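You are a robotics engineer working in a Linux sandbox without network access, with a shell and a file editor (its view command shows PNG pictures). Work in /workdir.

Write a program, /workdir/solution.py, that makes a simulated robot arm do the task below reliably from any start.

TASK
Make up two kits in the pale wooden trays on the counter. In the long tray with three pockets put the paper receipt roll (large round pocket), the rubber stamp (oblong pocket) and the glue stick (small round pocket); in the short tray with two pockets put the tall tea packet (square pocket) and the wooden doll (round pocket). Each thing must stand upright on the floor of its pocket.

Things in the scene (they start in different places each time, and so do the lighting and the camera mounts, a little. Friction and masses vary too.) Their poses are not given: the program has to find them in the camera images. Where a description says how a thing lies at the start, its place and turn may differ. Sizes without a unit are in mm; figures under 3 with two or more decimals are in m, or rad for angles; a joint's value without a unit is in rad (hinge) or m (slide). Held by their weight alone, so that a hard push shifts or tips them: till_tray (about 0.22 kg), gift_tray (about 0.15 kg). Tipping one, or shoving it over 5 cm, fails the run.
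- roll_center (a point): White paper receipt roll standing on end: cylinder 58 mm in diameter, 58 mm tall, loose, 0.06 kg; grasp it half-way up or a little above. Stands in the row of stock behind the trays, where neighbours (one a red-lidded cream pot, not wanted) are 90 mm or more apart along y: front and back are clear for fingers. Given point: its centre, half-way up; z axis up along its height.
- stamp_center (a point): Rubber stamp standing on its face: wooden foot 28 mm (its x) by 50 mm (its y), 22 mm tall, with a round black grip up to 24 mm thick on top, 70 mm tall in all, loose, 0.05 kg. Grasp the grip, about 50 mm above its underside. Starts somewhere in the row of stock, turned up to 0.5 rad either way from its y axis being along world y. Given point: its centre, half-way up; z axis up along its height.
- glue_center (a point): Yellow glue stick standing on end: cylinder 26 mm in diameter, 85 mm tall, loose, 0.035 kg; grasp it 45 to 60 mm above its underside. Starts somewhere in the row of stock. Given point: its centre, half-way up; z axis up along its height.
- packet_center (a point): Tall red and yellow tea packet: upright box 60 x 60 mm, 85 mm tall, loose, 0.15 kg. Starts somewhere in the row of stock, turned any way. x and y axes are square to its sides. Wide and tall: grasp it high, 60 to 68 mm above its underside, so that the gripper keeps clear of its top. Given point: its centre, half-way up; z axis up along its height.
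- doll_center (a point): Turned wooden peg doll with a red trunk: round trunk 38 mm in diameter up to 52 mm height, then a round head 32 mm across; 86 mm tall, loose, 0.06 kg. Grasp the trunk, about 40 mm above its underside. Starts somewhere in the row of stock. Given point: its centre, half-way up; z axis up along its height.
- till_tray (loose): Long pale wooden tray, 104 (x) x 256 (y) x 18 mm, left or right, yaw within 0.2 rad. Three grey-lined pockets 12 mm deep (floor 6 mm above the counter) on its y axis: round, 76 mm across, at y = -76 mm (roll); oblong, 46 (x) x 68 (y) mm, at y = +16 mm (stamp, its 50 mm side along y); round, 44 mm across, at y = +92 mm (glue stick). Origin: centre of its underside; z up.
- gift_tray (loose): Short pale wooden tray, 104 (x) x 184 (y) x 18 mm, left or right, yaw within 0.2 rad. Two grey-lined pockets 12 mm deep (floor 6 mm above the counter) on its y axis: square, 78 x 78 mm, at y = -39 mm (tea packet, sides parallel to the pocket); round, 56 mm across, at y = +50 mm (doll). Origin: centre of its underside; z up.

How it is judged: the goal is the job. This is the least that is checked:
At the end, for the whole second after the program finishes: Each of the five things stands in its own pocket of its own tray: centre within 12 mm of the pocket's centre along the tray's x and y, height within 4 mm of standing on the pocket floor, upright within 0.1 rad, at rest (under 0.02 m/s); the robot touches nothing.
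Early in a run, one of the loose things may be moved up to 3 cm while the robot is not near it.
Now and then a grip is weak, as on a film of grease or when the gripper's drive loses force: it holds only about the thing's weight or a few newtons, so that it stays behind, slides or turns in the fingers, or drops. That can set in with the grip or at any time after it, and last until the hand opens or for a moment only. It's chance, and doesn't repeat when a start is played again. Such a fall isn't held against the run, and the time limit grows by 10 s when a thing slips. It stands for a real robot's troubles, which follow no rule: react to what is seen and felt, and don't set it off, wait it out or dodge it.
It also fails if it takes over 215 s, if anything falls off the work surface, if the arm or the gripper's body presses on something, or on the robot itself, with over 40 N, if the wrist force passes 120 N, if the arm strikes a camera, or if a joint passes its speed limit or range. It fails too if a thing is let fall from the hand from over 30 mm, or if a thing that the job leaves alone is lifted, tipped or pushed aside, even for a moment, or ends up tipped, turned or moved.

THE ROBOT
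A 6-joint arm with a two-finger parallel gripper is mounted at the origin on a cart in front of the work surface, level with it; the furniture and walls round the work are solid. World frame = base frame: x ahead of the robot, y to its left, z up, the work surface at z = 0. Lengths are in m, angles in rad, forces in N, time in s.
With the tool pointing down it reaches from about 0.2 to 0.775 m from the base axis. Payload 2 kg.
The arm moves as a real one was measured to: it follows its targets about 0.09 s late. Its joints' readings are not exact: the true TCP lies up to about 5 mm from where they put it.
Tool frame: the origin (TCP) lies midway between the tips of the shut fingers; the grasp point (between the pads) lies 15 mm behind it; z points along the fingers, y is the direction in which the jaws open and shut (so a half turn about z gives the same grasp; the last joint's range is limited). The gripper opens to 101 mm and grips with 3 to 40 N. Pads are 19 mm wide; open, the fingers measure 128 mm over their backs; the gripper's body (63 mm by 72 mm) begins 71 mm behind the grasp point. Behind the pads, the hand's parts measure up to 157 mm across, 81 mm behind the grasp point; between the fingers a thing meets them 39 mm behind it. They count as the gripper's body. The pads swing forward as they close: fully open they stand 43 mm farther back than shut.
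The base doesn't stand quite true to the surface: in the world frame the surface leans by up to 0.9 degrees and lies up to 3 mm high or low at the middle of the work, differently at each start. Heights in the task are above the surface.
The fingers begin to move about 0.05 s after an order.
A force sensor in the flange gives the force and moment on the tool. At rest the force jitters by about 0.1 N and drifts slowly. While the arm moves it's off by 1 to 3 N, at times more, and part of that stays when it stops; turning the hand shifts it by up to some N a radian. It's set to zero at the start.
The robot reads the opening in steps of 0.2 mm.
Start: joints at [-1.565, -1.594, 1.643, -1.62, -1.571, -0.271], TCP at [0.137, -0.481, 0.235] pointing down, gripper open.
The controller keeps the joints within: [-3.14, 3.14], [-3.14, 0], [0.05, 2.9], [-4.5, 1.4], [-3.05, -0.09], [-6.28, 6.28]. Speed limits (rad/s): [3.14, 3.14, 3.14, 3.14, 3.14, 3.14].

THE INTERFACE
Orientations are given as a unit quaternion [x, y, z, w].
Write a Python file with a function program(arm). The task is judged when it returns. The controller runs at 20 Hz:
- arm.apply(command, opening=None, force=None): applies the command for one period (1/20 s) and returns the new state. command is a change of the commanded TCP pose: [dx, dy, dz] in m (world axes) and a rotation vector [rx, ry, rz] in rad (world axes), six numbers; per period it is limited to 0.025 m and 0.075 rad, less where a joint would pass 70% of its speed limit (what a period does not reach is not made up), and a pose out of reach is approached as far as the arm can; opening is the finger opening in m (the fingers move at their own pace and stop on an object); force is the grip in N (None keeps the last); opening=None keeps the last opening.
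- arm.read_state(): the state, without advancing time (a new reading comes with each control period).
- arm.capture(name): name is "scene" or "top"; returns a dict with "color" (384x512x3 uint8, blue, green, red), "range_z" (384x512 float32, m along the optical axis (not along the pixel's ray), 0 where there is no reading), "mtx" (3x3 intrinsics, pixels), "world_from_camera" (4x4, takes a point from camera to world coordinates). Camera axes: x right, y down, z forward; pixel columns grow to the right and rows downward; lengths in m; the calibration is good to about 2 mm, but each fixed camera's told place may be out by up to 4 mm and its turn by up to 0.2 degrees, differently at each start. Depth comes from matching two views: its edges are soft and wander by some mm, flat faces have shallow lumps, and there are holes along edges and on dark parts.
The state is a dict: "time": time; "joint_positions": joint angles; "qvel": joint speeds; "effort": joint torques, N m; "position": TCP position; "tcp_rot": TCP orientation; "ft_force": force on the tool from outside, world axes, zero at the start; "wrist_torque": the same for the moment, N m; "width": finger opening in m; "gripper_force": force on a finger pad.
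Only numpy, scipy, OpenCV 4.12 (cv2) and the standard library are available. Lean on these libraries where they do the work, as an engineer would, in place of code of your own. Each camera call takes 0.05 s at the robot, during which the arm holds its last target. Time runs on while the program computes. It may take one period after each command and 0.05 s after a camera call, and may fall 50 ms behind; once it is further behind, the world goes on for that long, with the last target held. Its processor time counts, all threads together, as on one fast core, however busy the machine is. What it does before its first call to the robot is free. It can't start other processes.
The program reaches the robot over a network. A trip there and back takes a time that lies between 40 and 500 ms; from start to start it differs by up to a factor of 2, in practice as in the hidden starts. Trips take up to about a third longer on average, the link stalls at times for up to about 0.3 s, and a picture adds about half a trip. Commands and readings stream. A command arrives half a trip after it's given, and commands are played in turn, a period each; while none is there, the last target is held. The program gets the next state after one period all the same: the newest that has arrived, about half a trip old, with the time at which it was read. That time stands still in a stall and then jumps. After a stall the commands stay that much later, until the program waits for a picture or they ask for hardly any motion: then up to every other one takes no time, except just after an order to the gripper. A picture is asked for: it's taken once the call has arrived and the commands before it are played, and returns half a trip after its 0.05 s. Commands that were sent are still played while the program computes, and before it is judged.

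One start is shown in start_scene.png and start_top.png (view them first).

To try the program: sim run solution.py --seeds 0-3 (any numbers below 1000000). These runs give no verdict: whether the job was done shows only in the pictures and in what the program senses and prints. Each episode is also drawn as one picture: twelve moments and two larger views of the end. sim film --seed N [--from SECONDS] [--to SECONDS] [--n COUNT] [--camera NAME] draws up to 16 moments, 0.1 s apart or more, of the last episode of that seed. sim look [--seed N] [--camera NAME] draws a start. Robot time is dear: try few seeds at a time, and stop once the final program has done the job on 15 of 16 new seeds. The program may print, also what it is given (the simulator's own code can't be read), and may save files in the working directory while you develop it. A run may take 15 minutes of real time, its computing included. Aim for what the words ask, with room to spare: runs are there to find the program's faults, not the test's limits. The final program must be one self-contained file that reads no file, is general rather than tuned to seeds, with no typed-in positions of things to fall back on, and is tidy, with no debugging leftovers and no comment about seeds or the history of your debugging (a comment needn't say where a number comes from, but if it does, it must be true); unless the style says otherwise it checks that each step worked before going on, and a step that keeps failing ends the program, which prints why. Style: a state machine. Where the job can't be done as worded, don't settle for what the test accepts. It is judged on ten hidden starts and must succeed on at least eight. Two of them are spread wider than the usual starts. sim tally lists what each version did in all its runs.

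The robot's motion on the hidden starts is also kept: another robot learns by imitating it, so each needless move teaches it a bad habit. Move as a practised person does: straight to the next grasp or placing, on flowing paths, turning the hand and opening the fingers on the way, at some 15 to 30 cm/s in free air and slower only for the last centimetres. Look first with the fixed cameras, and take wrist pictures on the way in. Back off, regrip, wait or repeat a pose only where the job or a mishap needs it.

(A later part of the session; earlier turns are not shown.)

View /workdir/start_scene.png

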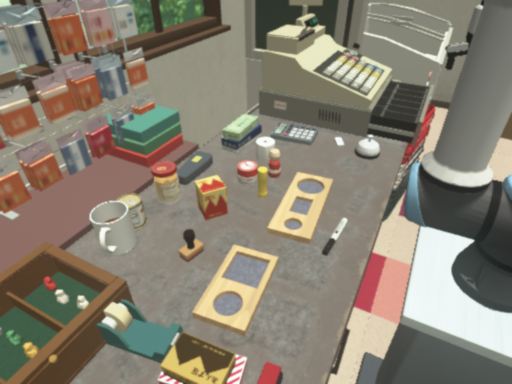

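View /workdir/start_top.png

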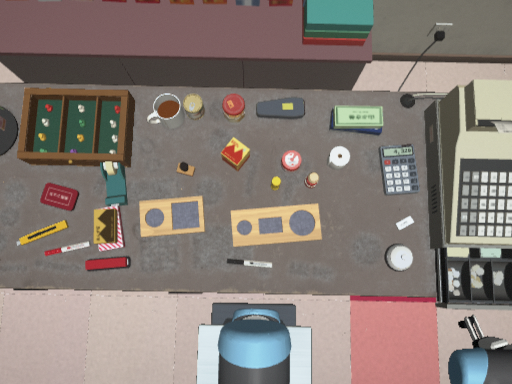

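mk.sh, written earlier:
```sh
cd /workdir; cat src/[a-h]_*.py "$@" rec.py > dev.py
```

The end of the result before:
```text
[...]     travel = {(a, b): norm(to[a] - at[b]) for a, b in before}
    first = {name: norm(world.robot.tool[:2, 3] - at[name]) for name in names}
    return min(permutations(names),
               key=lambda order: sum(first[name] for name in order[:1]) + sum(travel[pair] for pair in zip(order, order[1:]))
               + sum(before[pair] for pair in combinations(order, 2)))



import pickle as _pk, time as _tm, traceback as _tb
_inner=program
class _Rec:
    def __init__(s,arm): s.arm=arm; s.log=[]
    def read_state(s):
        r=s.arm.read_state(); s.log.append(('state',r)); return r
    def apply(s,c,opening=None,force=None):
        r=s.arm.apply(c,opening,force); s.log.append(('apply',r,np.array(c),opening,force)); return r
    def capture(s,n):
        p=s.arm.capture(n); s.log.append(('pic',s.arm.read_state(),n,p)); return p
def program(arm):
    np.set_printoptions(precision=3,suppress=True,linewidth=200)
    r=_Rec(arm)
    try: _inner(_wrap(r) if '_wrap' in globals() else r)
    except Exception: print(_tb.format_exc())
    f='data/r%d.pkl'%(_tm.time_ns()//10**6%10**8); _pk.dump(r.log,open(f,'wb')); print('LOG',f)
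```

```bash
cd /workdir; cat > t10.py <<'E'
from dv import *
import dv; dv.log=lambda *a:None
from multiprocessing import Pool
def girth(pose, heights, views):
    total = count = 0
    for view in views:
        axis = pose[:3, 2]
        side = unit(np.cross(axis, view.eye - pose[:3, 3]))
        for outward in (side, -side):
            points = moved(pose, np.outer(heights, UP)) + 12*MM * outward
            _, offset, weight, slopes = view.edge_offsets(points, np.tile(axis, (len(points), 1)), 1.5)
            if weight.sum() > 1:
                total, count = total + weight @ (offset / (slopes @ outward)) / weight.sum(), count + 1
    return total/max(count,1)
def g(p,vs): return (girth(p,np.arange(60,70,2)*MM,vs)-girth(p,np.arange(16,26,2)*MM,vs))*1000
def one(f):
    a=Replay(f);w=World(Robot(a));vs=[View(w.cameras[e[2]],e[3]) for e in a.pics[:2]]
    return round(g(w.poses['glue'],vs[1:]),2)
with Pool(4) as p: print(p.map(one,sorted(glob.glob('data/s*.pkl'))))
a=Replay('data/r27703233.pkl');w=World(Robot(a))
for i in (31,33):
    vs=[View(w.cameras[e[2]],e[3]) for e in a.pics[i:i+2]]
    p=fit(SHAPES['glue'],pose_of((.547,.1185,.003))@laid_down(SHAPES['glue'],np.arctan2(.37,-.93)),vs,ANYHOW)
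    print(p.quality,g(p.pose,vs[:1]),g(p.pose,vs[1:]))
cv2.imwrite('pics/z.png',np.hstack([crop(draw(e[3],v,[],k=10),v,moved(p.pose,SHAPES['glue'].centre),28,10) for e,v in zip(a.pics[33:35],vs)]))
E
python3 t10.py
```

View /workdir/pics/z.png

```text
[np.float64(1.17), np.float64(1.32), np.float64(1.27), np.float64(1.13), np.float64(1.34), np.float64(1.2), np.float64(1.32), np.float64(2.11), np.float64(1.83), np.float64(0.92), np.float64(1.4), np.float64(1.37), np.float64(1.77), np.float64(1.25), np.float64(0.24), np.float64(1.19), np.float64(1.55), np.float64(1.26), np.float64(1.3), np.float64(1.63), np.float64(1.87), np.float64(1.25), np.float64(1.09), np.float64(1.31)]
0.896692378799815 1.4269353597424714 1.1990204856462119
0.8975383115092362 1.4211644558090957 1.2309936103303347
```

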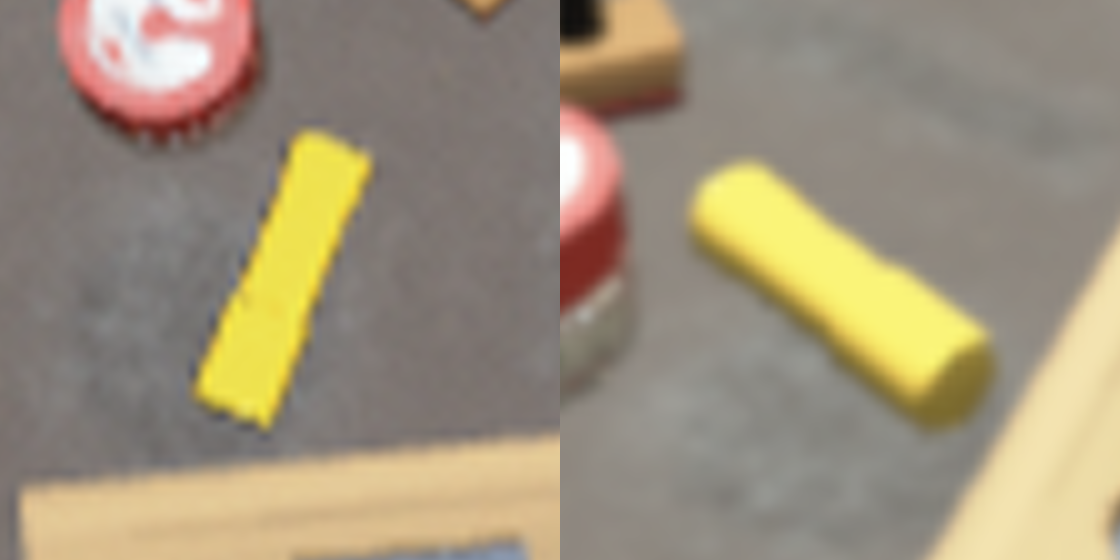

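```bash
cd /workdir; python3 - <<'E'
from ed import *
sub('c_vision.py',
("GONE, GOOD, SURE = 0.4, 0.52, 0.72  # qualities of a fit","GONE, GOOD, CLEAR, SURE = 0.4, 0.52, 0.63, 0.72  # qualities of a fit"),
("STANDING = 0.6  # a thing tilted more than this counts as lying\nANYHOW = np.array([0.02, 0.02, 0.008, 0.3, 0.3, 0.3])\n","ANYHOW = np.array([0.02, 0.02, 0.008, 0.3, 0.3, 0.3])\nSTANDING = 0.6  # a thing tilted more than this counts as lying\n"),
("spin=0.0, tilt=np.pi / 2):","spin=0.0):"),("(0, tilt, 0)","(0, np.pi / 2, 0)"),
("def simplest(",'''def cap_is_on_top(pose, views):
    """Whether a glue stick at this pose looks thicker towards its top, as its cap is, than towards its foot."""
    axis, excess = pose[:3, 2], 0
    for view in views:
        side = unit(np.cross(axis, view.eye - pose[:3, 3]))
        for outward in (side, -side):
            edges = []
            for heights in (np.arange(60, 70, 2), np.arange(16, 26, 2)):
                points = moved(pose, np.outer(heights * MM, UP)) + 12 * MM * outward
                _, offset, weight, slopes = view.edge_offsets(points, np.tile(axis, (len(points), 1)), 1.5)
                if weight.sum() > 1:
                    edges.append(np.average(offset / (slopes @ outward), weights=weight))
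            if len(edges) == 2:
                excess += np.clip(edges[0] - edges[1], -2 * MM, 2 * MM)
    return excess > 0


def simplest('''))
between('e_world.py','    def track(','    def find(','''    def track(self, name, views, strict=False):
        """Follow a tray or thing that may have been shifted; False if it is hidden, doubtful or lost."""
        shape, old, blockers = SHAPES[name], self.poses[name], self.blockers(name)
        shares = [view.share_in_sight(shape, old, blockers) for view in views]
        views = [view for view, share in zip(views, shares) if share > 0.45]
        if not views:
            log("hidden", name, shares)
            return False
        found = fit(shape, old, views, blockers=blockers, windows=(2, 1.5, 1))
        if name in TRAYS or found.quality < SURE:
            start = scan(shape, [old], lattice(*[np.arange(-40, 41, 4) * MM] * 2, [0]), views, keep=1)[0][1]
            if found.quality < GOOD or norm((start - found.pose)[:3, 3]) > 5 * MM:
                found = simplest(found, fit(shape, start, views, blockers=blockers))
        if name in THINGS and found.quality < SURE:
            leaning = fit(shape, found.pose, views, ANYHOW, blockers)
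            if leaning.quality > found.quality + 0.08 and tilt_of(inverse(old) @ leaning.pose) > 0.15:
                found = found._replace(quality=0)  # it has tipped, which takes a clear view from both cameras
        log("track", name, found, old, shares)
        shift = norm(moved(found.pose, shape.centre) - moved(old, shape.centre))
        if found.quality < (CLEAR if name in self.lost or shift > 8 * MM else GOOD):
            if max(shares) > 0.7 and (strict or found.quality < GONE or shift > 8 * MM):
                self.lost.add(name)
            return False
        self.lost.discard(name)
        self.seen_at[name] = self.robot.state["time"]
        if name in TRAYS and shift > 3 * MM:
            for rider in THINGS:
                if rider in self.poses and THINGS[rider].tray == name and self.seated(rider):
                    self.poses[rider] = found.pose @ inverse(old) @ self.poses[rider]
        if name in TRAYS or shift > 3 * MM or tilt_of(old) > STANDING:
            self.poses[name] = found.pose
        return True

    def update(self, views, without=None):
        for name in SHAPES:
            if name != without:
                self.track(name, views)
        if views[0].camera is self.cameras["top"]:
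            self.clutter = np.maximum(self.fixtures, self.map_clutter(views[0], ceiling=0.12))

    def in_hand(self, name, views):
        """The pose of the held thing, and whether it still sits between the pads as it was gripped."""
        thing, expected, tool = THINGS[name], self.poses[name], self.robot.tool
        shape, blockers = thing.shape, self.blockers(name)
        views = [view for view in views if view.share_in_sight(shape, expected, blockers) > 0.25]
        if not views:
            log("in hand hidden")
            return expected, False
        pads = moved(tool, -(15 * MM + pad_setback(thing.width)) * UP)
        frame = pose_of(pads, np.arctan2(tool[1, 1], tool[0, 1]) * UP)  # x along the jaws, z up
        stereo = len(views) > 1  # a single view cannot tell height from distance

        def held_fit(start, across, down, swing):
            return fit(shape, start, views, np.array([0.003, across, down, swing, 1e-5, 0.03]), blockers, frame)

        firm = held_fit(expected, 0.005, 0.005, 1e-5) if stereo else held_fit(expected, 0.0015, 0.0015, 1e-5)
        shift = moved(firm.pose, shape.centre) - moved(expected, shape.centre)
        log("in hand", name, firm, expected, len(views))
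        displaced = not stereo and norm(shift[1:]) > 5 * MM
        if displaced or firm.quality < SURE:
            slides = np.outer(np.arange(-45, 11, 3) * MM, UP)
            turns = [about(pads, angle * frame[:3, 0]) @ expected for angle in np.arange(-0.9, 0.91, 0.15)]
            across = 0.005 if stereo else 0.0005
            slid = held_fit(scan(shape, [expected], slides, views, keep=1)[0][1], across, 0.01, 1e-5)
            swung = best_of(held_fit(start, across, 0.01, 0.2) for _, start in scan(shape, turns, slides, views, keep=2))
            log("  slid", slid, expected, "swung", swung, expected)
            loose = swung if stereo else simplest(slid, swung)
            margin = -0.04 if displaced else 0.02 if stereo else 0.06
            if loose.quality > max(GOOD, firm.quality + margin):
                return loose.pose, False
        if firm.quality < GOOD:
            return expected, False
        return firm.pose if stereo else pose_of(-shift[2] * UP) @ firm.pose, True

'''.replace("if rider in self.poses and THINGS","if THINGS"))
between('e_world.py','        end_for_end = about',None,'''        ends = [fit(shape, start, views, ANYHOW, blockers)
                for start in (found.pose, about(centre, np.pi * found.pose[:3, 0]) @ found.pose)]
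        log("  ends", *ends)
        if name == "glue":
            return ends[0] if cap_is_on_top(found.pose, views) else ends[1]
        if axis @ (centre - self.poses[name][:3, 3]) < 0:
            ends.reverse()  # where the ends look alike, the top has toppled away from where the thing was last
        return simplest(*ends)


''')
sub('e_world.py',("if found.quality > (GOOD + SURE) / 2:","if found.quality > CLEAR:"),
("        return Terrain(self.clutter, self.bodies(without))","        return Terrain(self.clutter, [(SHAPES[name], pose) for name, pose in self.poses.items() if name != without])"))
sub('f_plan.py',('''    return [pose_of(spot) @ laid_down(shape, yaw, spin) for spot in spots for yaw in (-1.3, -0.6, 0, 0.6, 1.3)]
''','''    tips_room = max(0, 22 * MM - THINGS[name].width / 2)  # the finger tips may reach below a thin thing
    return [pose_of(spot + tips_room * UP) @ laid_down(shape, yaw, spin)
            for spot in spots for yaw in (-1.3, -0.6, 0, 0.6, 1.3)]
'''),
('''               key=lambda order: sum(first[name] for name in order[:1]) + sum(travel[pair] for pair in zip(order, order[1:]))
''','''               key=lambda order: sum(first[name] for name in order[:1])
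               + sum(travel[pair] for pair in zip(order, order[1:]))
'''))
sub('d_robot.py',("FREE_SPEED, CARRY_SPEED, ACCELERATION = 0.28, 0.22, 0.8","FREE_SPEED, CARRY_SPEED, CREEP_SPEED, ACCELERATION = 0.28, 0.22, 0.012, 0.8"),
("np.sqrt(2 * ACCELERATION / (bend + 1e-6)).clip(0.05, top_speed)","np.minimum(np.sqrt(2 * ACCELERATION / (bend + 1e-6)).clip(0.05), top_speed)"))
sub('g_job.py',
("        self.regripped = self.lifted_again = False\n\n    def run","        self.regripped = False\n        self.doubtful = False  # whether the thing may have shifted in the fingers\n\n    def run"),
("        self.regripped = self.lifted_again = False\n","        self.regripped = self.doubtful = False\n"),
('''        world.update([world.look("scene")])
        if self.name in world.lost:''','''        view = world.look("scene")
        world.update([view], without=self.name)
        world.track(self.name, [view], strict=True)
        if self.name in world.lost:'''),
('''        self.held = inverse(robot.tool) @ world.in_hand(self.name, views)
        world.poses[self.name] = stood
''','''        pose, as_gripped = world.in_hand(self.name, views)
        self.held, world.poses[self.name] = inverse(robot.tool) @ pose, stood
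        if not as_gripped or abs(robot.width - self.held_width) > 3 * MM:
            print(f"the {self.name} may have shifted in the fingers: lowering it gently")
            self.doubtful = True
'''),
("            self.held_width = robot.width\n            return self.carry","            self.held_width, self.doubtful = robot.width, True\n            return self.carry"),
('''        for world.poses[self.name] in (world.poses[self.name], self.placing() @ self.held):
            if norm((world.poses[self.name] - fell_from)[:2, 3]) < 40 * MM and world.track(self.name, [view]):
                world.update([view], without=self.name)
                return self.choose
        world.poses[self.name] = fell_from
        world.lost.add(self.name)
''','''        world.lost.add(self.name)
        for pose in (world.poses[self.name], pose_of(-SET_DOWN_GAP * UP) @ self.placing() @ self.held):
            world.poses[self.name] = pose
            if norm((pose - fell_from)[:2, 3]) < 40 * MM and world.track(self.name, [view]):
                world.update([view], without=self.name)
                return self.choose
        world.poses[self.name] = fell_from
'''),
('''        world.update([view], without=self.name)
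        return self.choose

    def slipped''','''        world.update([view], without=self.name)
        if self.doubtful:
            world.lost.add(self.name)
        return self.choose

    def slipped'''),
('''def program(arm):
''','''def program(arm):
    for opening_mm in range(round(FULL_OPENING / MM) + 1):  # fill the caches before the clock starts
        hand_solid(opening_mm)
        hand_points(opening_mm)
'''))
between('g_job.py','    def lower(','    def release(','''    def lower(self):
        robot = self.robot
        end, bump = self.placing(), self.bump_alarm(3 if self.doubtful else 6)
        touched_at = []

        def alarm():
            if bump():
                touched_at.append((robot.counter_from_arm @ robot.reading())[2, 3])
            return self.dropped() or bool(touched_at)

        log("lower", (end - robot.tool)[:3, 3] / MM, turn_between(robot.tool, end))
        speed = CREEP_SPEED if self.doubtful else CARRY_SPEED
        if robot.follow(descent(robot.tool, end), speed, last_speed=0.02, alarm=alarm):
            robot.wait_until(lambda: alarm() or robot.lag() < 1 * MM)
        log("lowered", [z - end[2, 3] for z in touched_at], robot.state["ft_force"], robot.width, robot.pad_force)
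        if self.dropped():
            return self.slipped
        if touched_at and touched_at[0] > end[2, 3] + 7 * MM and self.plan.into_pocket and not self.doubtful:
            print(f"the {self.name} has caught on something: lifting it for another look")
            self.doubtful = True
            return self.aim if robot.follow(line(robot.tool, self.hover()), alarm=self.dropped) else self.slipped
        return self.release

''')
sub('d_robot.py',("@lru_cache\ndef hand_parts","def hand_parts"),("@lru_cache\ndef hand_solid","@cache\ndef hand_solid"),("@lru_cache\ndef hand_points","@cache\ndef hand_points"))
sub('a_head.py',("cached_property, lru_cache","cache, cached_property"))
s=open('rec.py').read()
s=s.replace("f='data/r%d.pkl'%(_tm.time_ns()//10**6%10**8); _pk.dump(r.log,open(f,'wb')); print('LOG',f)",
"""f='data/r%d.pkl'%(_tm.time_ns()//10**6%10**8); b=_pk.dumps(r.log)
    for k in range(0,len(b),60_000_000): open(f+('.%d'%(k//60_000_000) if k else ''),'wb').write(b[k:k+60_000_000])
    print('LOG',f)""")
open('rec.py','w').write(s)
s=open('dv.py').read().replace("s.log=pickle.load(open(f,'rb'))","s.log=pickle.loads(b''.join(open(g,'rb').read() for g in sorted(glob.glob(f+'*'))))");open('dv.py','w').write(s)
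E
sed -i "s/a\[0\]=='  cand' and a\[2\].quality<.55/a[0]=='  cand' or a[0]=='carry' or a[0]=='in grip' and a[2].quality>.6 and norm((a[2].pose-a[3])[:3,3])<.005 or a[0]=='gripped' and a[2]>15/" src/h_log.py
sh mk.sh; sim run dev.py --seeds 14,15,20,26 2>&1 || sim run dev.py --seeds 14-17
```

```text
seed 14: ran (47.03 s, 1.21 s of it while the program computed)
  peaks (forces smoothed over 0.04 s; joint_speed as a share of its limit): {'wrist_N': 4.37, 'joint_speed': 0.35}
  printed:
    plan packet [-0.     0.    -0.554] [-0.    -0.     0.107] 0.06 0.094 True
    == reach packet 0.88
    track gift tray q0.70 s158 at [ 394. -192.    0.] ax [-0.  0.  1.] yaw 0.11 d [-14.8   4.6   0. ] r [-0. -0. -0.] [1.]
    == grip packet 6.43
    == aim packet 10.43
    in hand packet q0.84 s74 at [ 399. -231.   44.] ax [-0.  0.  1.] yaw 0.13 d [ 0.2 -0.2  0.3] r [-0.   -0.    0.02] 1
    lowered [] [ 0.121  0.689 -1.415] 0.06 23.895
    == release packet 12.22
    plan glue [-0. -0.  0.] [-0. -0. -0.] 0.026 0.048 True
    == reach glue 12.79
    == grip glue 14.78
    track packet q0.84 s92 at [ 399. -234.    6.] ax [-0.  0.  1.] yaw 0.10 d [ 0.4 -3.6 -0. ] r [-0.   -0.   -0.01] [1.]
    == aim glue 18.89
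    in hand glue q0.89 s42 at [521. 254.  53.] ax [-0.  0.  1.] yaw 0.03 d [ 1.6  1.3 -0.6] r [-0.  0.  0.] 1
    lowered [] [-0.025  0.628 -0.391] 0.025 17.862
    == release glue 20.76
    plan doll [0. 0. 0.] [-0. -0. -0.] 0.034 0.068 True
    == reach doll 21.32
    == grip doll 22.94
    == aim doll 27.17
    in hand doll q0.78 s44 at [ 388. -142.   55.] ax [-0.  0.  1.] yaw -0.18 d [-1.4  0.1  0. ] r [0. 0. 0.] 1
    lowered [] [ 0.001  0.004 -0.778] 0.032 18.241
    == release doll 29.02
    plan stamp [-0. -0.  0.] [-0.    -0.     0.117] 0.024 0.058 True
    == reach stamp 29.6
    == grip stamp 31.6
    == aim stamp 34.23
    in hand stamp q0.75 s55 at [535. 179.  39.] ax [-0.  0.  1.] yaw 0.19 d [ 1.   0.6 -0.3] r [-0. -0. -0.] 1
    lowered [] [-0.242  0.465 -0.637] 0.023 17.663
    == release stamp 36.0
    plan roll [ 0. -0. -0.] [-0. -0. -0.] 0.058 0.092 True
    == reach roll 36.56
    == grip roll 38.48
    == aim roll 40.83
    in hand roll q0.85 s45 at [552.  88.  44.] ax [-0.  0.  1.] yaw -0.11 d [-0.1  0.1 -0.2] r [-0. -0. -0.] 1
    lowered [] [ 0.264  0.099 -0.487] 0.057 21.418
    == release roll 42.58
    == finish roll 43.16
    end packet [-0.5   -2.935] 0.84 roll [ 0.629 -0.694] 0.85 doll [-0.038 -2.703] 0.83 glue [-0.539  0.786] 0.92 stamp [0.459 0.848] 0.77
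    both kits are made up
    LOG data/r29745917.pkl
seed 15: ran (47.8 s, 1.16 s of it while the program computed)
  peaks (forces smoothed over 0.04 s; joint_speed as a share of its limit): {'wrist_N': 56.8, 'joint_speed': 0.32}
  printed:
    plan packet [-0.    -0.     0.578] [-0.    -0.    -0.056] 0.06 0.094 True
    == reach packet 0.93
    == grip packet 6.12
    track stamp q0.76 s91 at [689. -49.   0.] ax [-0.  0.  1.] yaw 0.21 d [-11.9 -23.9   0. ] r [-0.   -0.    0.03] [0.721]
    == aim packet 10.22
    in hand packet q0.74 s82 at [ 406. -293.   44.] ax [-0.  0.  1.] yaw -0.07 d [-1.5 -0.2 -0.1] r [-0.    0.   -0.02] 1
    lowered [] [-0.01  -0.504 -0.166] 0.06 22.702
    == release packet 12.02
    plan glue [-0. -0.  0.] [-0. -0. -0.] 0.026 0.06 True
    == reach glue 12.58
    == grip glue 14.43
    gripped 0.026 3.146 [ 0.362 -0.511  0.867]
    weak grip on the glue: gripping again
    == grip glue 15.92
    == aim glue 19.18
    in hand glue q0.89 s44 at [464. 177.  54.] ax [-0.  0.  1.] yaw -0.01 d [ 2.1  0.5 -0.2] r [-0.  0. -0.] 1
    lowered [] [-0.234 -0.439  0.18 ] 0.025 18.251
    == release glue 21.01
    plan doll [ 0.    -0.    -0.262] [-0. -0. -0.] 0.034 0.068 True
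    == reach doll 21.6
    == grip doll 23.22
    == aim doll 27.22
    in hand doll q0.80 s42 at [ 410. -203.   55.] ax [-0.  0.  1.] yaw 0.30 d [-2.5 -0.2  0.4] r [-0.  0.  0.] 1
    lowered [0.006] [-0.316 -0.848  8.541] 0.031 25.806
    == release doll 28.96
    plan roll [-0. -0. -0.] [-0. -0. -0.] 0.058 0.092 True
    == reach roll 29.57
    == grip roll 31.62
    track doll q0.85 s58 at [ 414. -207.    6.] ax [-0.  0.  1.] yaw 0.38 d [ 1.2 -4.4  0. ] r [-0.   -0.    0.08] [1.]
    == aim roll 34.66
    in hand roll q0.87 s46 at [447.  10.  44.] ax [-0.  0.  1.] yaw -0.14 d [ 1.2  0.4 -0.1] r [-0.  0.  0.] 1
    lowered [] [-0.177 -0.231  0.059] 0.057 21.257
    == release roll 36.48
    track glue q0.60 s42 at [459. 178.   6.] ax [-0.  0.  1.] yaw -0.05 d [-2.4  1.5  0. ] r [ 0.   -0.   -0.04] [1.]
    plan stamp [-0. -0.  0.] [-0.    -0.    -0.308] 0.024 0.058 True
    == reach stamp 37.08
    == grip stamp 38.93
    track gift tray q0.61 s115 at [ 410. -253.    0.] ax [-0.  0.  1.] yaw -0.05 d [-0.3  0.1  0. ] r [-0. -0.  0.] [0.552]
    == aim stamp 41.8
    in hand stamp q0.68 s51 at [457. 101.  39.] ax [-0.  0.  1.] yaw -0.11 d [ 2.7  0.1 -0.2] r [ 0.   -0.   -0.01] 1
      slid q0.69 s51 at [458. 100.  38.] ax [-0.  0.  1.] yaw -0.10 d [ 3.1 -0.9 -1.1] r [ 0.   -0.   -0.01] swung q0.69 s49 at [457. 101.  39.] ax [0.   0.01 1.  ] yaw -0.10 d [ 3.  -0.7 -1. ] r [-0.01  0.   -0.01]
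    lowered [] [ 0.755 -0.339  0.378] 0.023 17.617
    == release stamp 43.62
    track glue q0.51 s17 at [460. 179.   6.] ax [-0.  0.  1.] yaw -0.00 d [-2.2  2.2  0. ] r [0.   0.   0.01] [0.542]
    == finish stamp 44.23
    end packet [ 0.496 -1.4  ] 0.8 roll [-0.213  0.631] 0.83 doll [ 0.726 -3.485] 0.87 glue [-0.765  1.546] 0.88 stamp [-0.726  1.34 ] 0.76
    both kits are made up
    LOG data/r29770853.pkl
seed 20: ran (44.01 s, 1.27 s of it while the program computed)
  peaks (forces smoothed over 0.04 s; joint_speed as a share of its limit): {'wrist_N': 4.71, 'joint_speed': 0.26}
  printed:
    plan roll [-0.  0.  0.] [-0. -0. -0.] 0.058 0.092 True
    == reach roll 0.86
    == grip roll 5.11
    track stamp q0.79 s89 at [558.  -1.   0.] ax [-0.  0.  1.] yaw 0.71 d [-18.4  -9.5  -0. ] r [-0.    0.   -0.01] [1.]
    == aim roll 7.52
    in hand roll q0.86 s52 at [ 379. -273.   44.] ax [-0.  0.  1.] yaw 0.06 d [-1.2 -0.1  0.3] r [-0.  0.  0.] 1
    lowered [] [ 1.499  0.583 -0.528] 0.057 21.1
    == release roll 9.24
    plan stamp [-0. -0. -0.] [-0.    -0.    -0.848] 0.024 0.058 True
    == reach stamp 9.82
    == grip stamp 11.98
    == aim stamp 14.68
    in hand stamp q0.67 s55 at [ 396. -184.   40.] ax [-0.  0.  1.] yaw -0.11 d [ 3.4 -2.3  0.5] r [-0.    0.    0.03] 1
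      slid q0.69 s54 at [ 396. -185.   40.] ax [-0.  0.  1.] yaw -0.11 d [ 3.4 -3.4  0.1] r [-0.    0.    0.03] swung q0.68 s54 at [ 396. -186.   40.] ax [0.03 0.03 1.  ] yaw -0.12 d [ 2.6 -4.2  0.5] r [-0.03  0.03  0.02]
    lowered [] [ 4.59  -1.876 -0.269] 0.022 17.637
    == release stamp 16.43
    plan glue [ 0. -0. -0.] [-0. -0. -0.] 0.026 0.06 True
    == reach glue 16.99
    == grip glue 19.87
    == aim glue 23.41
    in hand glue q0.88 s46 at [ 401. -107.   55.] ax [-0.  0.  1.] yaw 0.32 d [-2.7 -0.9  1.5] r [-0.  0. -0.] 1
    lowered [] [ 1.68   0.45  -0.488] 0.025 17.762
    == release glue 25.33
    track stamp q0.44 s8 at [ 395. -181.    6.] ax [-0.  0.  1.] yaw -0.15 d [ 2.1  1.1 -0. ] r [ 0.   -0.   -0.01] [0.536]
    plan packet [0.    0.    0.082] [-0.    -0.     0.078] 0.06 0.094 True
    == reach packet 25.91
    == grip packet 27.93
    track roll q0.81 s54 at [ 378. -276.    6.] ax [-0.  0.  1.] yaw 0.18 d [-1.7 -3.1  0. ] r [-0.    0.    0.12] [0.949]
    == aim packet 30.81
    in hand packet q0.84 s87 at [453.  25.  44.] ax [-0.  0.  1.] yaw 0.10 d [0.2 0.5 0.4] r [-0.    0.    0.02] 1
    lowered [] [ 1.094  0.223 -1.208] 0.06 22.12
    == release packet 32.6
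    track roll q0.87 s63 at [ 380. -272.    6.] ax [-0.  0.  1.] yaw 0.16 d [1.7 3.2 0. ] r [ 0.   -0.   -0.02] [1.]
    plan doll [ 0.    -0.    -0.262] [-0. -0. -0.] 0.034 0.068 True
    == reach doll 33.15
    == grip doll 35.17
    == aim doll 38.04
    in hand doll q0.82 s39 at [445. 115.  54.] ax [-0.  0.  1.] yaw 0.43 d [-0.2  0.9 -0.8] r [-0.  0.  0.] 1
    lowered [] [ 1.438  0.823 -0.088] 0.032 18.231
    == release doll 39.91
    == finish doll 40.45
    end packet [0.479 0.267] 0.79 roll [-0.875 -0.524] 0.83 doll [-1.392  0.262] 0.84 glue [ 0.134 -2.085] 0.87 stamp [0.321 0.384] 0.83
    both kits are made up
    LOG data/r29745222.pkl
seed 26: ran (48.48 s, 1.16 s of it while the program computed)
  peaks (forces smoothed over 0.04 s; joint_speed as a share of its limit): {'wrist_N': 4.53, 'joint_speed': 0.27}
  printed:
    plan glue [-0. -0. -0.] [-0. -0.  0.] 0.026 0.06 True
    == reach glue 1.09
    track stamp q0.66 s25 at [ 631. -158.   -0.] ax [-0.  0.  1.] yaw -0.01 d [-27.1   1.1  -0. ] r [-0.    0.    0.02] [0.9]
    == grip glue 5.94
    == aim glue 8.58
    in hand glue q0.90 s50 at [410. -95.  54.] ax [-0.  0.  1.] yaw 0.02 d [-0.3 -0.1  0.1] r [-0.  0. -0.] 1
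    lowered [] [ 0.616  0.397 -0.197] 0.025 17.737
    == release glue 10.67
    plan roll [-0. -0. -0.] [-0. -0. -0.] 0.058 0.092 True
    == reach roll 11.38
    == grip roll 13.65
    == aim roll 17.23
    in hand roll q0.86 s52 at [ 405. -262.   43.] ax [-0.  0.  1.] yaw 0.19 d [-2.7  0.5 -0.8] r [-0.  0. -0.] 1
    lowered [] [ 0.404  0.542 -1.09 ] 0.057 21.172
    == release roll 19.23
    plan stamp [-0. -0.  0.] [-0.    -0.    -0.005] 0.024 0.058 True
    == reach stamp 19.96
    == grip stamp 21.84
    == aim stamp 24.55
    in hand stamp q0.73 s61 at [ 410. -170.   39.] ax [-0.  0.  1.] yaw -0.02 d [ 0.7  0.  -0.2] r [-0.   -0.   -0.01] 1
    lowered [] [-0.1    0.024  0.036] 0.023 17.648
    == release stamp 26.55
    plan doll [0. 0. 0.] [-0. -0. -0.] 0.034 0.068 True
    == reach doll 27.29
    == grip doll 29.23
    == aim doll 33.67
    in hand doll q0.84 s32 at [518. 274.  54.] ax [-0.  0.  1.] yaw -0.11 d [ 2.8  1.6 -0.7] r [-0.  0. -0.] 1
    lowered [] [ 0.315 -0.045 -0.683] 0.032 18.247
    == release doll 35.73
    track glue q0.56 s39 at [409. -95.   6.] ax [-0.  0.  1.] yaw 0.02 d [-0.4 -0.5 -0. ] r [-0.   -0.    0.01] [1.]
    plan packet [ 0.   -0.   -0.07] [-0.   -0.    0.07] 0.06 0.094 True
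    == reach packet 36.44
    == grip packet 38.82
    == aim packet 41.9
    in hand packet q0.84 s77 at [522. 184.  44.] ax [-0.  0.  1.] yaw 0.08 d [ 1.4  0.4 -0.1] r [0. 0. 0.] 1
    lowered [] [-0.437 -0.132 -1.369] 0.06 22.423
    == release packet 43.9
    == finish packet 44.61
    end packet [-0.155  1.081] 0.84 roll [ 0.859 -1.42 ] 0.85 doll [-0.819  1.333] 0.81 glue [-0.731 -0.691] 0.88 stamp [0.549 0.215] 0.76
    both kits are made up
    LOG data/r29755432.pkl
seed 14 drawn, picture: /workdir/pics/film_39_14.png
seed 15 drawn, picture: /workdir/pics/film_39_15.png
seed 20 drawn, picture: /workdir/pics/film_39_20.png
seed 26 drawn, picture: /workdir/pics/film_39_26.png
4 run
```

```bash
cd /workdir; sed -i "s/^log=pickle.load(open(sys.argv\[1\],'rb'))/log=Replay(sys.argv[1]).log/" pl.py; python3 - <<'E'
from dv import *
log=Replay('data/r29770853.pkl').log
for e in log:
    s=e[1]
    if norm(s['ft_force'])>5: print(round(s['time'],2),(s['position']*1000).round(1),s['ft_force'].round(1),s['wrist_torque'].round(2),round(s['width']*1000,1),round(s['gripper_force'],1))
E
python3 pl.py data/r29770853.pkl 28.2 30.2 | cut -c1-130; sim film --seed 15 --from 28 --to 30 --n 8
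```

```text
28.96 [ 411.  -203.6   27.4] [-0.3 -0.8  8.5] [-0.41  0.22  0.02] 31.2 25.8
29.01 [ 411.6 -204.7   26.6] [-9.6  3.4 41. ] [1.43 3.42 0.05] 31.4 27.4
28.21 apply  [ 409.5 -204.2   55.1] [ 408.5 -204.5   69.2] cmd 0.0 w 31.2 g 24.3 [-0.   0.4  0.6]
28.26 apply  [ 410.2 -204.1   48.5] [ 408.6 -204.5   69.2] cmd 0.0 w 31.2 g 24.3 [0.3 0.2 0.3]
28.31 apply  [ 410.7 -203.9   43. ] [ 408.6 -204.4   69.2] cmd 0.0 w 31.2 g 24.3 [0.1 0.2 0.4]
28.35 apply  [ 411.  -203.9   38.4] [ 408.6 -204.4   69.2] cmd 0.0 w 31.2 g 24.3 [0.4 0.1 0.6]
28.40 apply  [ 411.1 -203.8   34.6] [ 408.6 -204.5   69. ] cmd 0.0 w 31.2 g 24.3 [ 0.1 -0.   0.8]
28.46 apply  [ 411.1 -203.8   31.5] [ 408.7 -204.5   68. ] cmd 0.0 w 31.2 g 24.3 [ 0.5 -0.6  0.3]
28.51 apply  [ 411.1 -203.7   28.9] [ 408.8 -204.5   65.8] cmd 0.0 w 31.2 g 24.3 [ 0.4 -0.2  1.1]
28.54 apply  [ 411.1 -203.7   26.7] [ 409.  -204.5   63.6] cmd 0.0 w 31.2 g 24.3 [ 0.3 -0.7  1.3]
28.59 apply  [ 411.1 -203.7   24.9] [ 409.4 -204.4   58.7] cmd 0.0 w 31.2 g 24.3 [0.1 0.2 1.4]
28.65 apply  [ 411.1 -203.7   23.4] [ 410.  -204.2   51.7] cmd 0.0 w 31.2 g 24.3 [-0.5  0.3  0.4]
28.72 apply  [ 411.1 -203.6   22.5] [ 410.5 -203.9   44.1] cmd 0.0 w 31.2 g 24.3 [-0.3 -0.2  0.1]
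28.76 apply  [ 411.1 -203.6   21.9] [ 410.7 -203.8   40.1] cmd 0.0 w 31.2 g 24.3 [ 0.2 -0.8  0.1]
28.81 apply  [ 411.1 -203.6   21.4] [ 410.9 -203.7   36. ] cmd 0.0 w 31.2 g 24.3 [ 0.2 -0.2 -0.2]
28.86 apply  [ 411.1 -203.6   21.3] [ 411.  -203.7   32.6] cmd 0.0 w 31.2 g 24.3 [ 0.3  0.3 -0. ]
28.89 apply  [ 411.1 -203.6   21.3] [ 411.  -203.7   30.6] cmd 0.0 w 31.2 g 24.3 [ 0.2 -0.6 -0.2]
28.96 apply  [ 411.1 -203.6   21.3] [ 411.  -203.6   27.4] cmd 0.0 w 31.2 g 25.8 [-0.3 -0.8  8.5]
29.01 apply  [ 411.1 -203.6   21.3] [ 411.6 -204.7   26.6] cmd 0.056 w 31.4 g 27.4 [-9.6  3.4 41. ]
29.57 pic top [ 411.1 -203.6   21.3] [ 411.1 -203.6   21.3] cmd None w 55.9 g 0.0 [-0.  -0.4  0.7]
29.57 state  [ 411.1 -203.6   21.3] [ 411.1 -203.6   21.3] cmd None w 55.9 g 0.0 [-0.  -0.4  0.7]
29.71 apply  [ 411.1 -203.6   21.7] [ 411.1 -203.6   21.3] cmd 0.056 w 55.9 g 0.0 [ 0.4 -0.6  1.1]
29.77 apply  [ 411.1 -203.6   22.9] [ 411.1 -203.6   21.3] cmd 0.056 w 55.9 g 0.0 [ 0.2 -0.2  0.6]
29.82 apply  [ 411.1 -203.7   25.2] [ 411.1 -203.6   21.3] cmd 0.056 w 55.9 g 0.0 [ 0.3 -0.4  0.8]
29.85 apply  [ 411.1 -203.7   29.9] [ 411.1 -203.6   21.3] cmd 0.056 w 55.9 g 0.0 [ 0.4 -0.4  0.8]
29.90 apply  [ 411.1 -203.8   36.7] [ 411.1 -203.6   21.3] cmd 0.056 w 55.9 g 0.0 [ 0.4 -0.5  0.9]
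29.93 apply  [ 411.1 -203.9   45.3] [ 411.1 -203.6   21.3] cmd 0.056 w 55.9 g 0.0 [ 0.3 -0.1  0.8]
29.98 apply  [ 411.  -204.1   55.9] [ 411.1 -203.6   21.3] cmd 0.056 w 55.9 g 0.0 [ 0.4 -0.1  0.9]
30.05 apply  [ 411.1 -204.3   68. ] [ 411.1 -203.6   21.3] cmd 0.056 w 55.9 g 0.0 [ 0.5 -0.5  0.9]
30.10 apply  [ 412.9 -205.3   78.8] [ 411.1 -203.6   21.7] cmd 0.056 w 55.9 g 0.0 [ 0.7 -0.2  0.5]
30.17 apply  [ 417.2 -207.4   86.8] [ 411.  -203.6   23.3] cmd 0.056 w 55.9 g 0.0 [ 0.4 -0.1 -0.2]
30.20 apply  [ 424.  -210.7   92.1] [ 410.9 -203.6   25. ] cmd 0.056 w 55.9 g 0.0 [ 0.3 -0.3 -0.6]
picture: /workdir/pics/part_1_15.png
```

```bash
cd /workdir; python3 pl.py data/r29770853.pkl 23.3 28.1 | awk 'NR%2' | cut -c1-130; cat > t11.py <<'E'
from dv import *
import dv; dv.log=lambda *a:None
a=Replay('data/r29770853.pkl');w=World(Robot(a))
ims=[]
for e in a.pics:
    if e[2]=='scene' and 22<e[1]['time']<33:
        v=View(w.cameras['scene'],e[3]);p=e[1]['position'] if e[1]['time']<30 else np.array([.41,-.203,.02]);print(e[1]['time'])
        b=[(SHAPES['doll'],pose_of((.410,-.203,.055)))] if 27<e[1]['time']<29 else []
        ims+= [crop(draw(e[3],v,bb,k=9),v,p+.02*UP,24,9) for bb in ([[],b] if b else [[]])]
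cv2.imwrite('pics/z.png',np.hstack(ims))
E
python3 t11.py
```

View /workdir/pics/z.png

```text
23.32 apply  [545.6 263.6  21. ] [545.4 263.3  36.9] cmd 0.0 w 68.1 g 0.0 [ 0.3 -0.2 -0.4]
23.41 apply  [545.6 263.6  21. ] [545.5 263.4  29.1] cmd 0.0 w 68.1 g 0.0 [0.7 0.  0.3]
23.53 apply  [545.6 263.6  21. ] [545.5 263.5  22.7] cmd 0.0 w 68.1 g 0.0 [ 0.5 -0.5  0.4]
24.12 pic scene [545.6 263.6  21. ] [545.8 263.6  21.4] cmd None w 32.6 g 18.0 [ 0.1 -1.   3.7]
24.22 apply  [545.6 263.6  21. ] [545.8 263.7  21.4] cmd 0.0 w 32.6 g 18.0 [ 0.1 -0.7  3.9]
24.31 apply  [545.6 263.6  23. ] [545.8 263.6  21.3] cmd 0.0 w 32.6 g 18.0 [ 0.1 -0.8  4. ]
24.42 apply  [545.6 263.4  28.3] [545.8 263.6  21.3] cmd 0.0 w 32.6 g 18.0 [-0.  -0.8  3.8]
24.48 apply  [545.3 262.4  40.6] [545.8 263.6  21.3] cmd 0.0 w 32.6 g 18.0 [-0.2 -0.8  4. ]
24.62 apply  [543.8 257.3  59.3] [545.8 263.6  21.4] cmd 0.0 w 32.6 g 17.9 [ 1.1 -0.7  1.4]
24.71 apply  [540.5 245.7  77.2] [545.5 263.5  22.4] cmd 0.0 w 32.4 g 18.2 [ 0.8 -0.3 -0.5]
24.80 apply  [535.7 229.2  90.2] [545.4 263.4  26.3] cmd 0.0 w 32.4 g 18.2 [ 1.1 -0.5 -1.6]
24.91 apply  [530.1 210.   98.5] [545.1 262.5  37.4] cmd 0.0 w 32.4 g 18.2 [ 0.8 -0.6 -1.5]
25.01 apply  [524.1 189.8 103.3] [544.  258.4  54.4] cmd 0.0 w 32.4 g 18.2 [ 1.5  0.3 -1.1]
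25.11 apply  [518.1 169.1 105.6] [541.4 248.5  72.7] cmd 0.0 w 32.4 g 18.2 [ 1.1 -0.4 -0. ]
25.19 apply  [512.  148.3 106.1] [537.8 236.   84.9] cmd 0.0 w 32.4 g 18.2 [1.1 0.7 0.4]
25.31 apply  [505.9 127.6 105.9] [531.6 214.6  96.5] cmd 0.0 w 32.4 g 18.2 [ 0.2 -0.4 -0.3]
25.42 apply  [499.8 106.8 105.6] [525.3 192.9 102.5] cmd 0.0 w 32.4 g 18.2 [0.7 0.4 1.1]
25.51 apply  [493.7  86.  105.3] [520.1 175.4 105. ] cmd 0.0 w 32.4 g 18.2 [ 0.5  0.1 -0. ]
25.60 apply  [487.6  65.2 105. ] [514.6 156.7 106. ] cmd 0.0 w 32.4 g 18.2 [ 1.1 -0.5 -0.3]
25.72 apply  [481.6  44.4 104.7] [507.5 132.5 105.9] cmd 0.0 w 32.4 g 18.2 [ 0.9 -1.  -1.1]
25.81 apply  [475.5  23.6 104.4] [501.9 113.5 105.7] cmd 0.0 w 32.4 g 18.2 [ 0.6 -0.4  0.1]
25.92 apply  [469.4   2.9 104.1] [495.4  91.5 105.4] cmd 0.0 w 32.4 g 18.2 [ 0.3 -0.  -0.1]
25.96 apply  [463.3 -17.9 103.9] [493.1  83.5 105.3] cmd 0.0 w 32.4 g 18.2 [ 0.5  0.5 -0.7]
26.12 apply  [457.2 -38.7 103.6] [483.6  51.1 104.8] cmd 0.0 w 32.4 g 18.2 [ 0.5 -0.3  0.4]
26.18 apply  [451.1 -59.5 103.3] [479.6  37.3 104.6] cmd 0.0 w 32.4 g 18.2 [ 0.5 -0.4 -0.4]
26.30 apply  [445.  -80.3 103. ] [474.1  18.6 104.4] cmd 0.0 w 32.4 g 18.2 [1.4 0.1 0.2]
26.42 apply  [ 438.9 -101.   102.6] [467.4  -4.3 104. ] cmd 0.0 w 32.4 g 18.2 [ 0.6 -0.9  0.1]
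26.52 apply  [ 432.8 -121.8  101.7] [461.3 -25.  103.7] cmd 0.0 w 32.4 g 18.2 [ 1.1  0.1 -0.2]
26.61 apply  [ 426.8 -142.5   99.9] [455.7 -44.1 103.5] cmd 0.0 w 32.4 g 18.2 [ 0.3 -0.2 -0.2]
26.67 apply  [ 420.7 -163.1   96.7] [452.2 -56.2 103.3] cmd 0.0 w 32.4 g 18.2 [ 0.3 -0.  -0.4]
26.82 apply  [ 415.  -182.7   91.4] [443.1 -87.4 102.9] cmd 0.0 w 32.4 g 18.2 [ 1.1  0.5 -0.5]
26.92 apply  [ 411.  -196.3   84.2] [ 437.  -108.1  102.3] cmd 0.0 w 32.4 g 18.2 [0.1 0.4 0. ]
27.02 apply  [ 409.1 -202.8   76.3] [ 430.9 -128.9  101.1] cmd 0.0 w 32.4 g 18.2 [ 0.7  1.2 -0.3]
27.11 apply  [ 408.7 -204.2   71.2] [ 425.4 -147.8   99. ] cmd 0.0 w 32.4 g 18.2 [-0.1  0.   0.6]
27.22 apply  [ 408.6 -204.5   69.3] [ 418.9 -169.9   94.9] cmd 0.0 w 32.4 g 18.2 [ 0.3 -0.   1.5]
27.27 apply  [ 408.6 -204.5   69.3] [ 415.7 -180.8   91.7] cmd 0.0 w 32.4 g 18.2 [ 0.5 -0.   0.8]
27.95 state  [ 408.6 -204.5   69.3] [ 408.6 -204.5   69.2] cmd None w 31.2 g 24.3 [0.  0.1 0.3]
28.06 apply  [ 408.6 -204.5   68.1] [ 408.5 -204.4   69.2] cmd 0.0 w 31.2 g 24.3 [0.  0.1 0.3]
24.1167
27.95
32.5083
```

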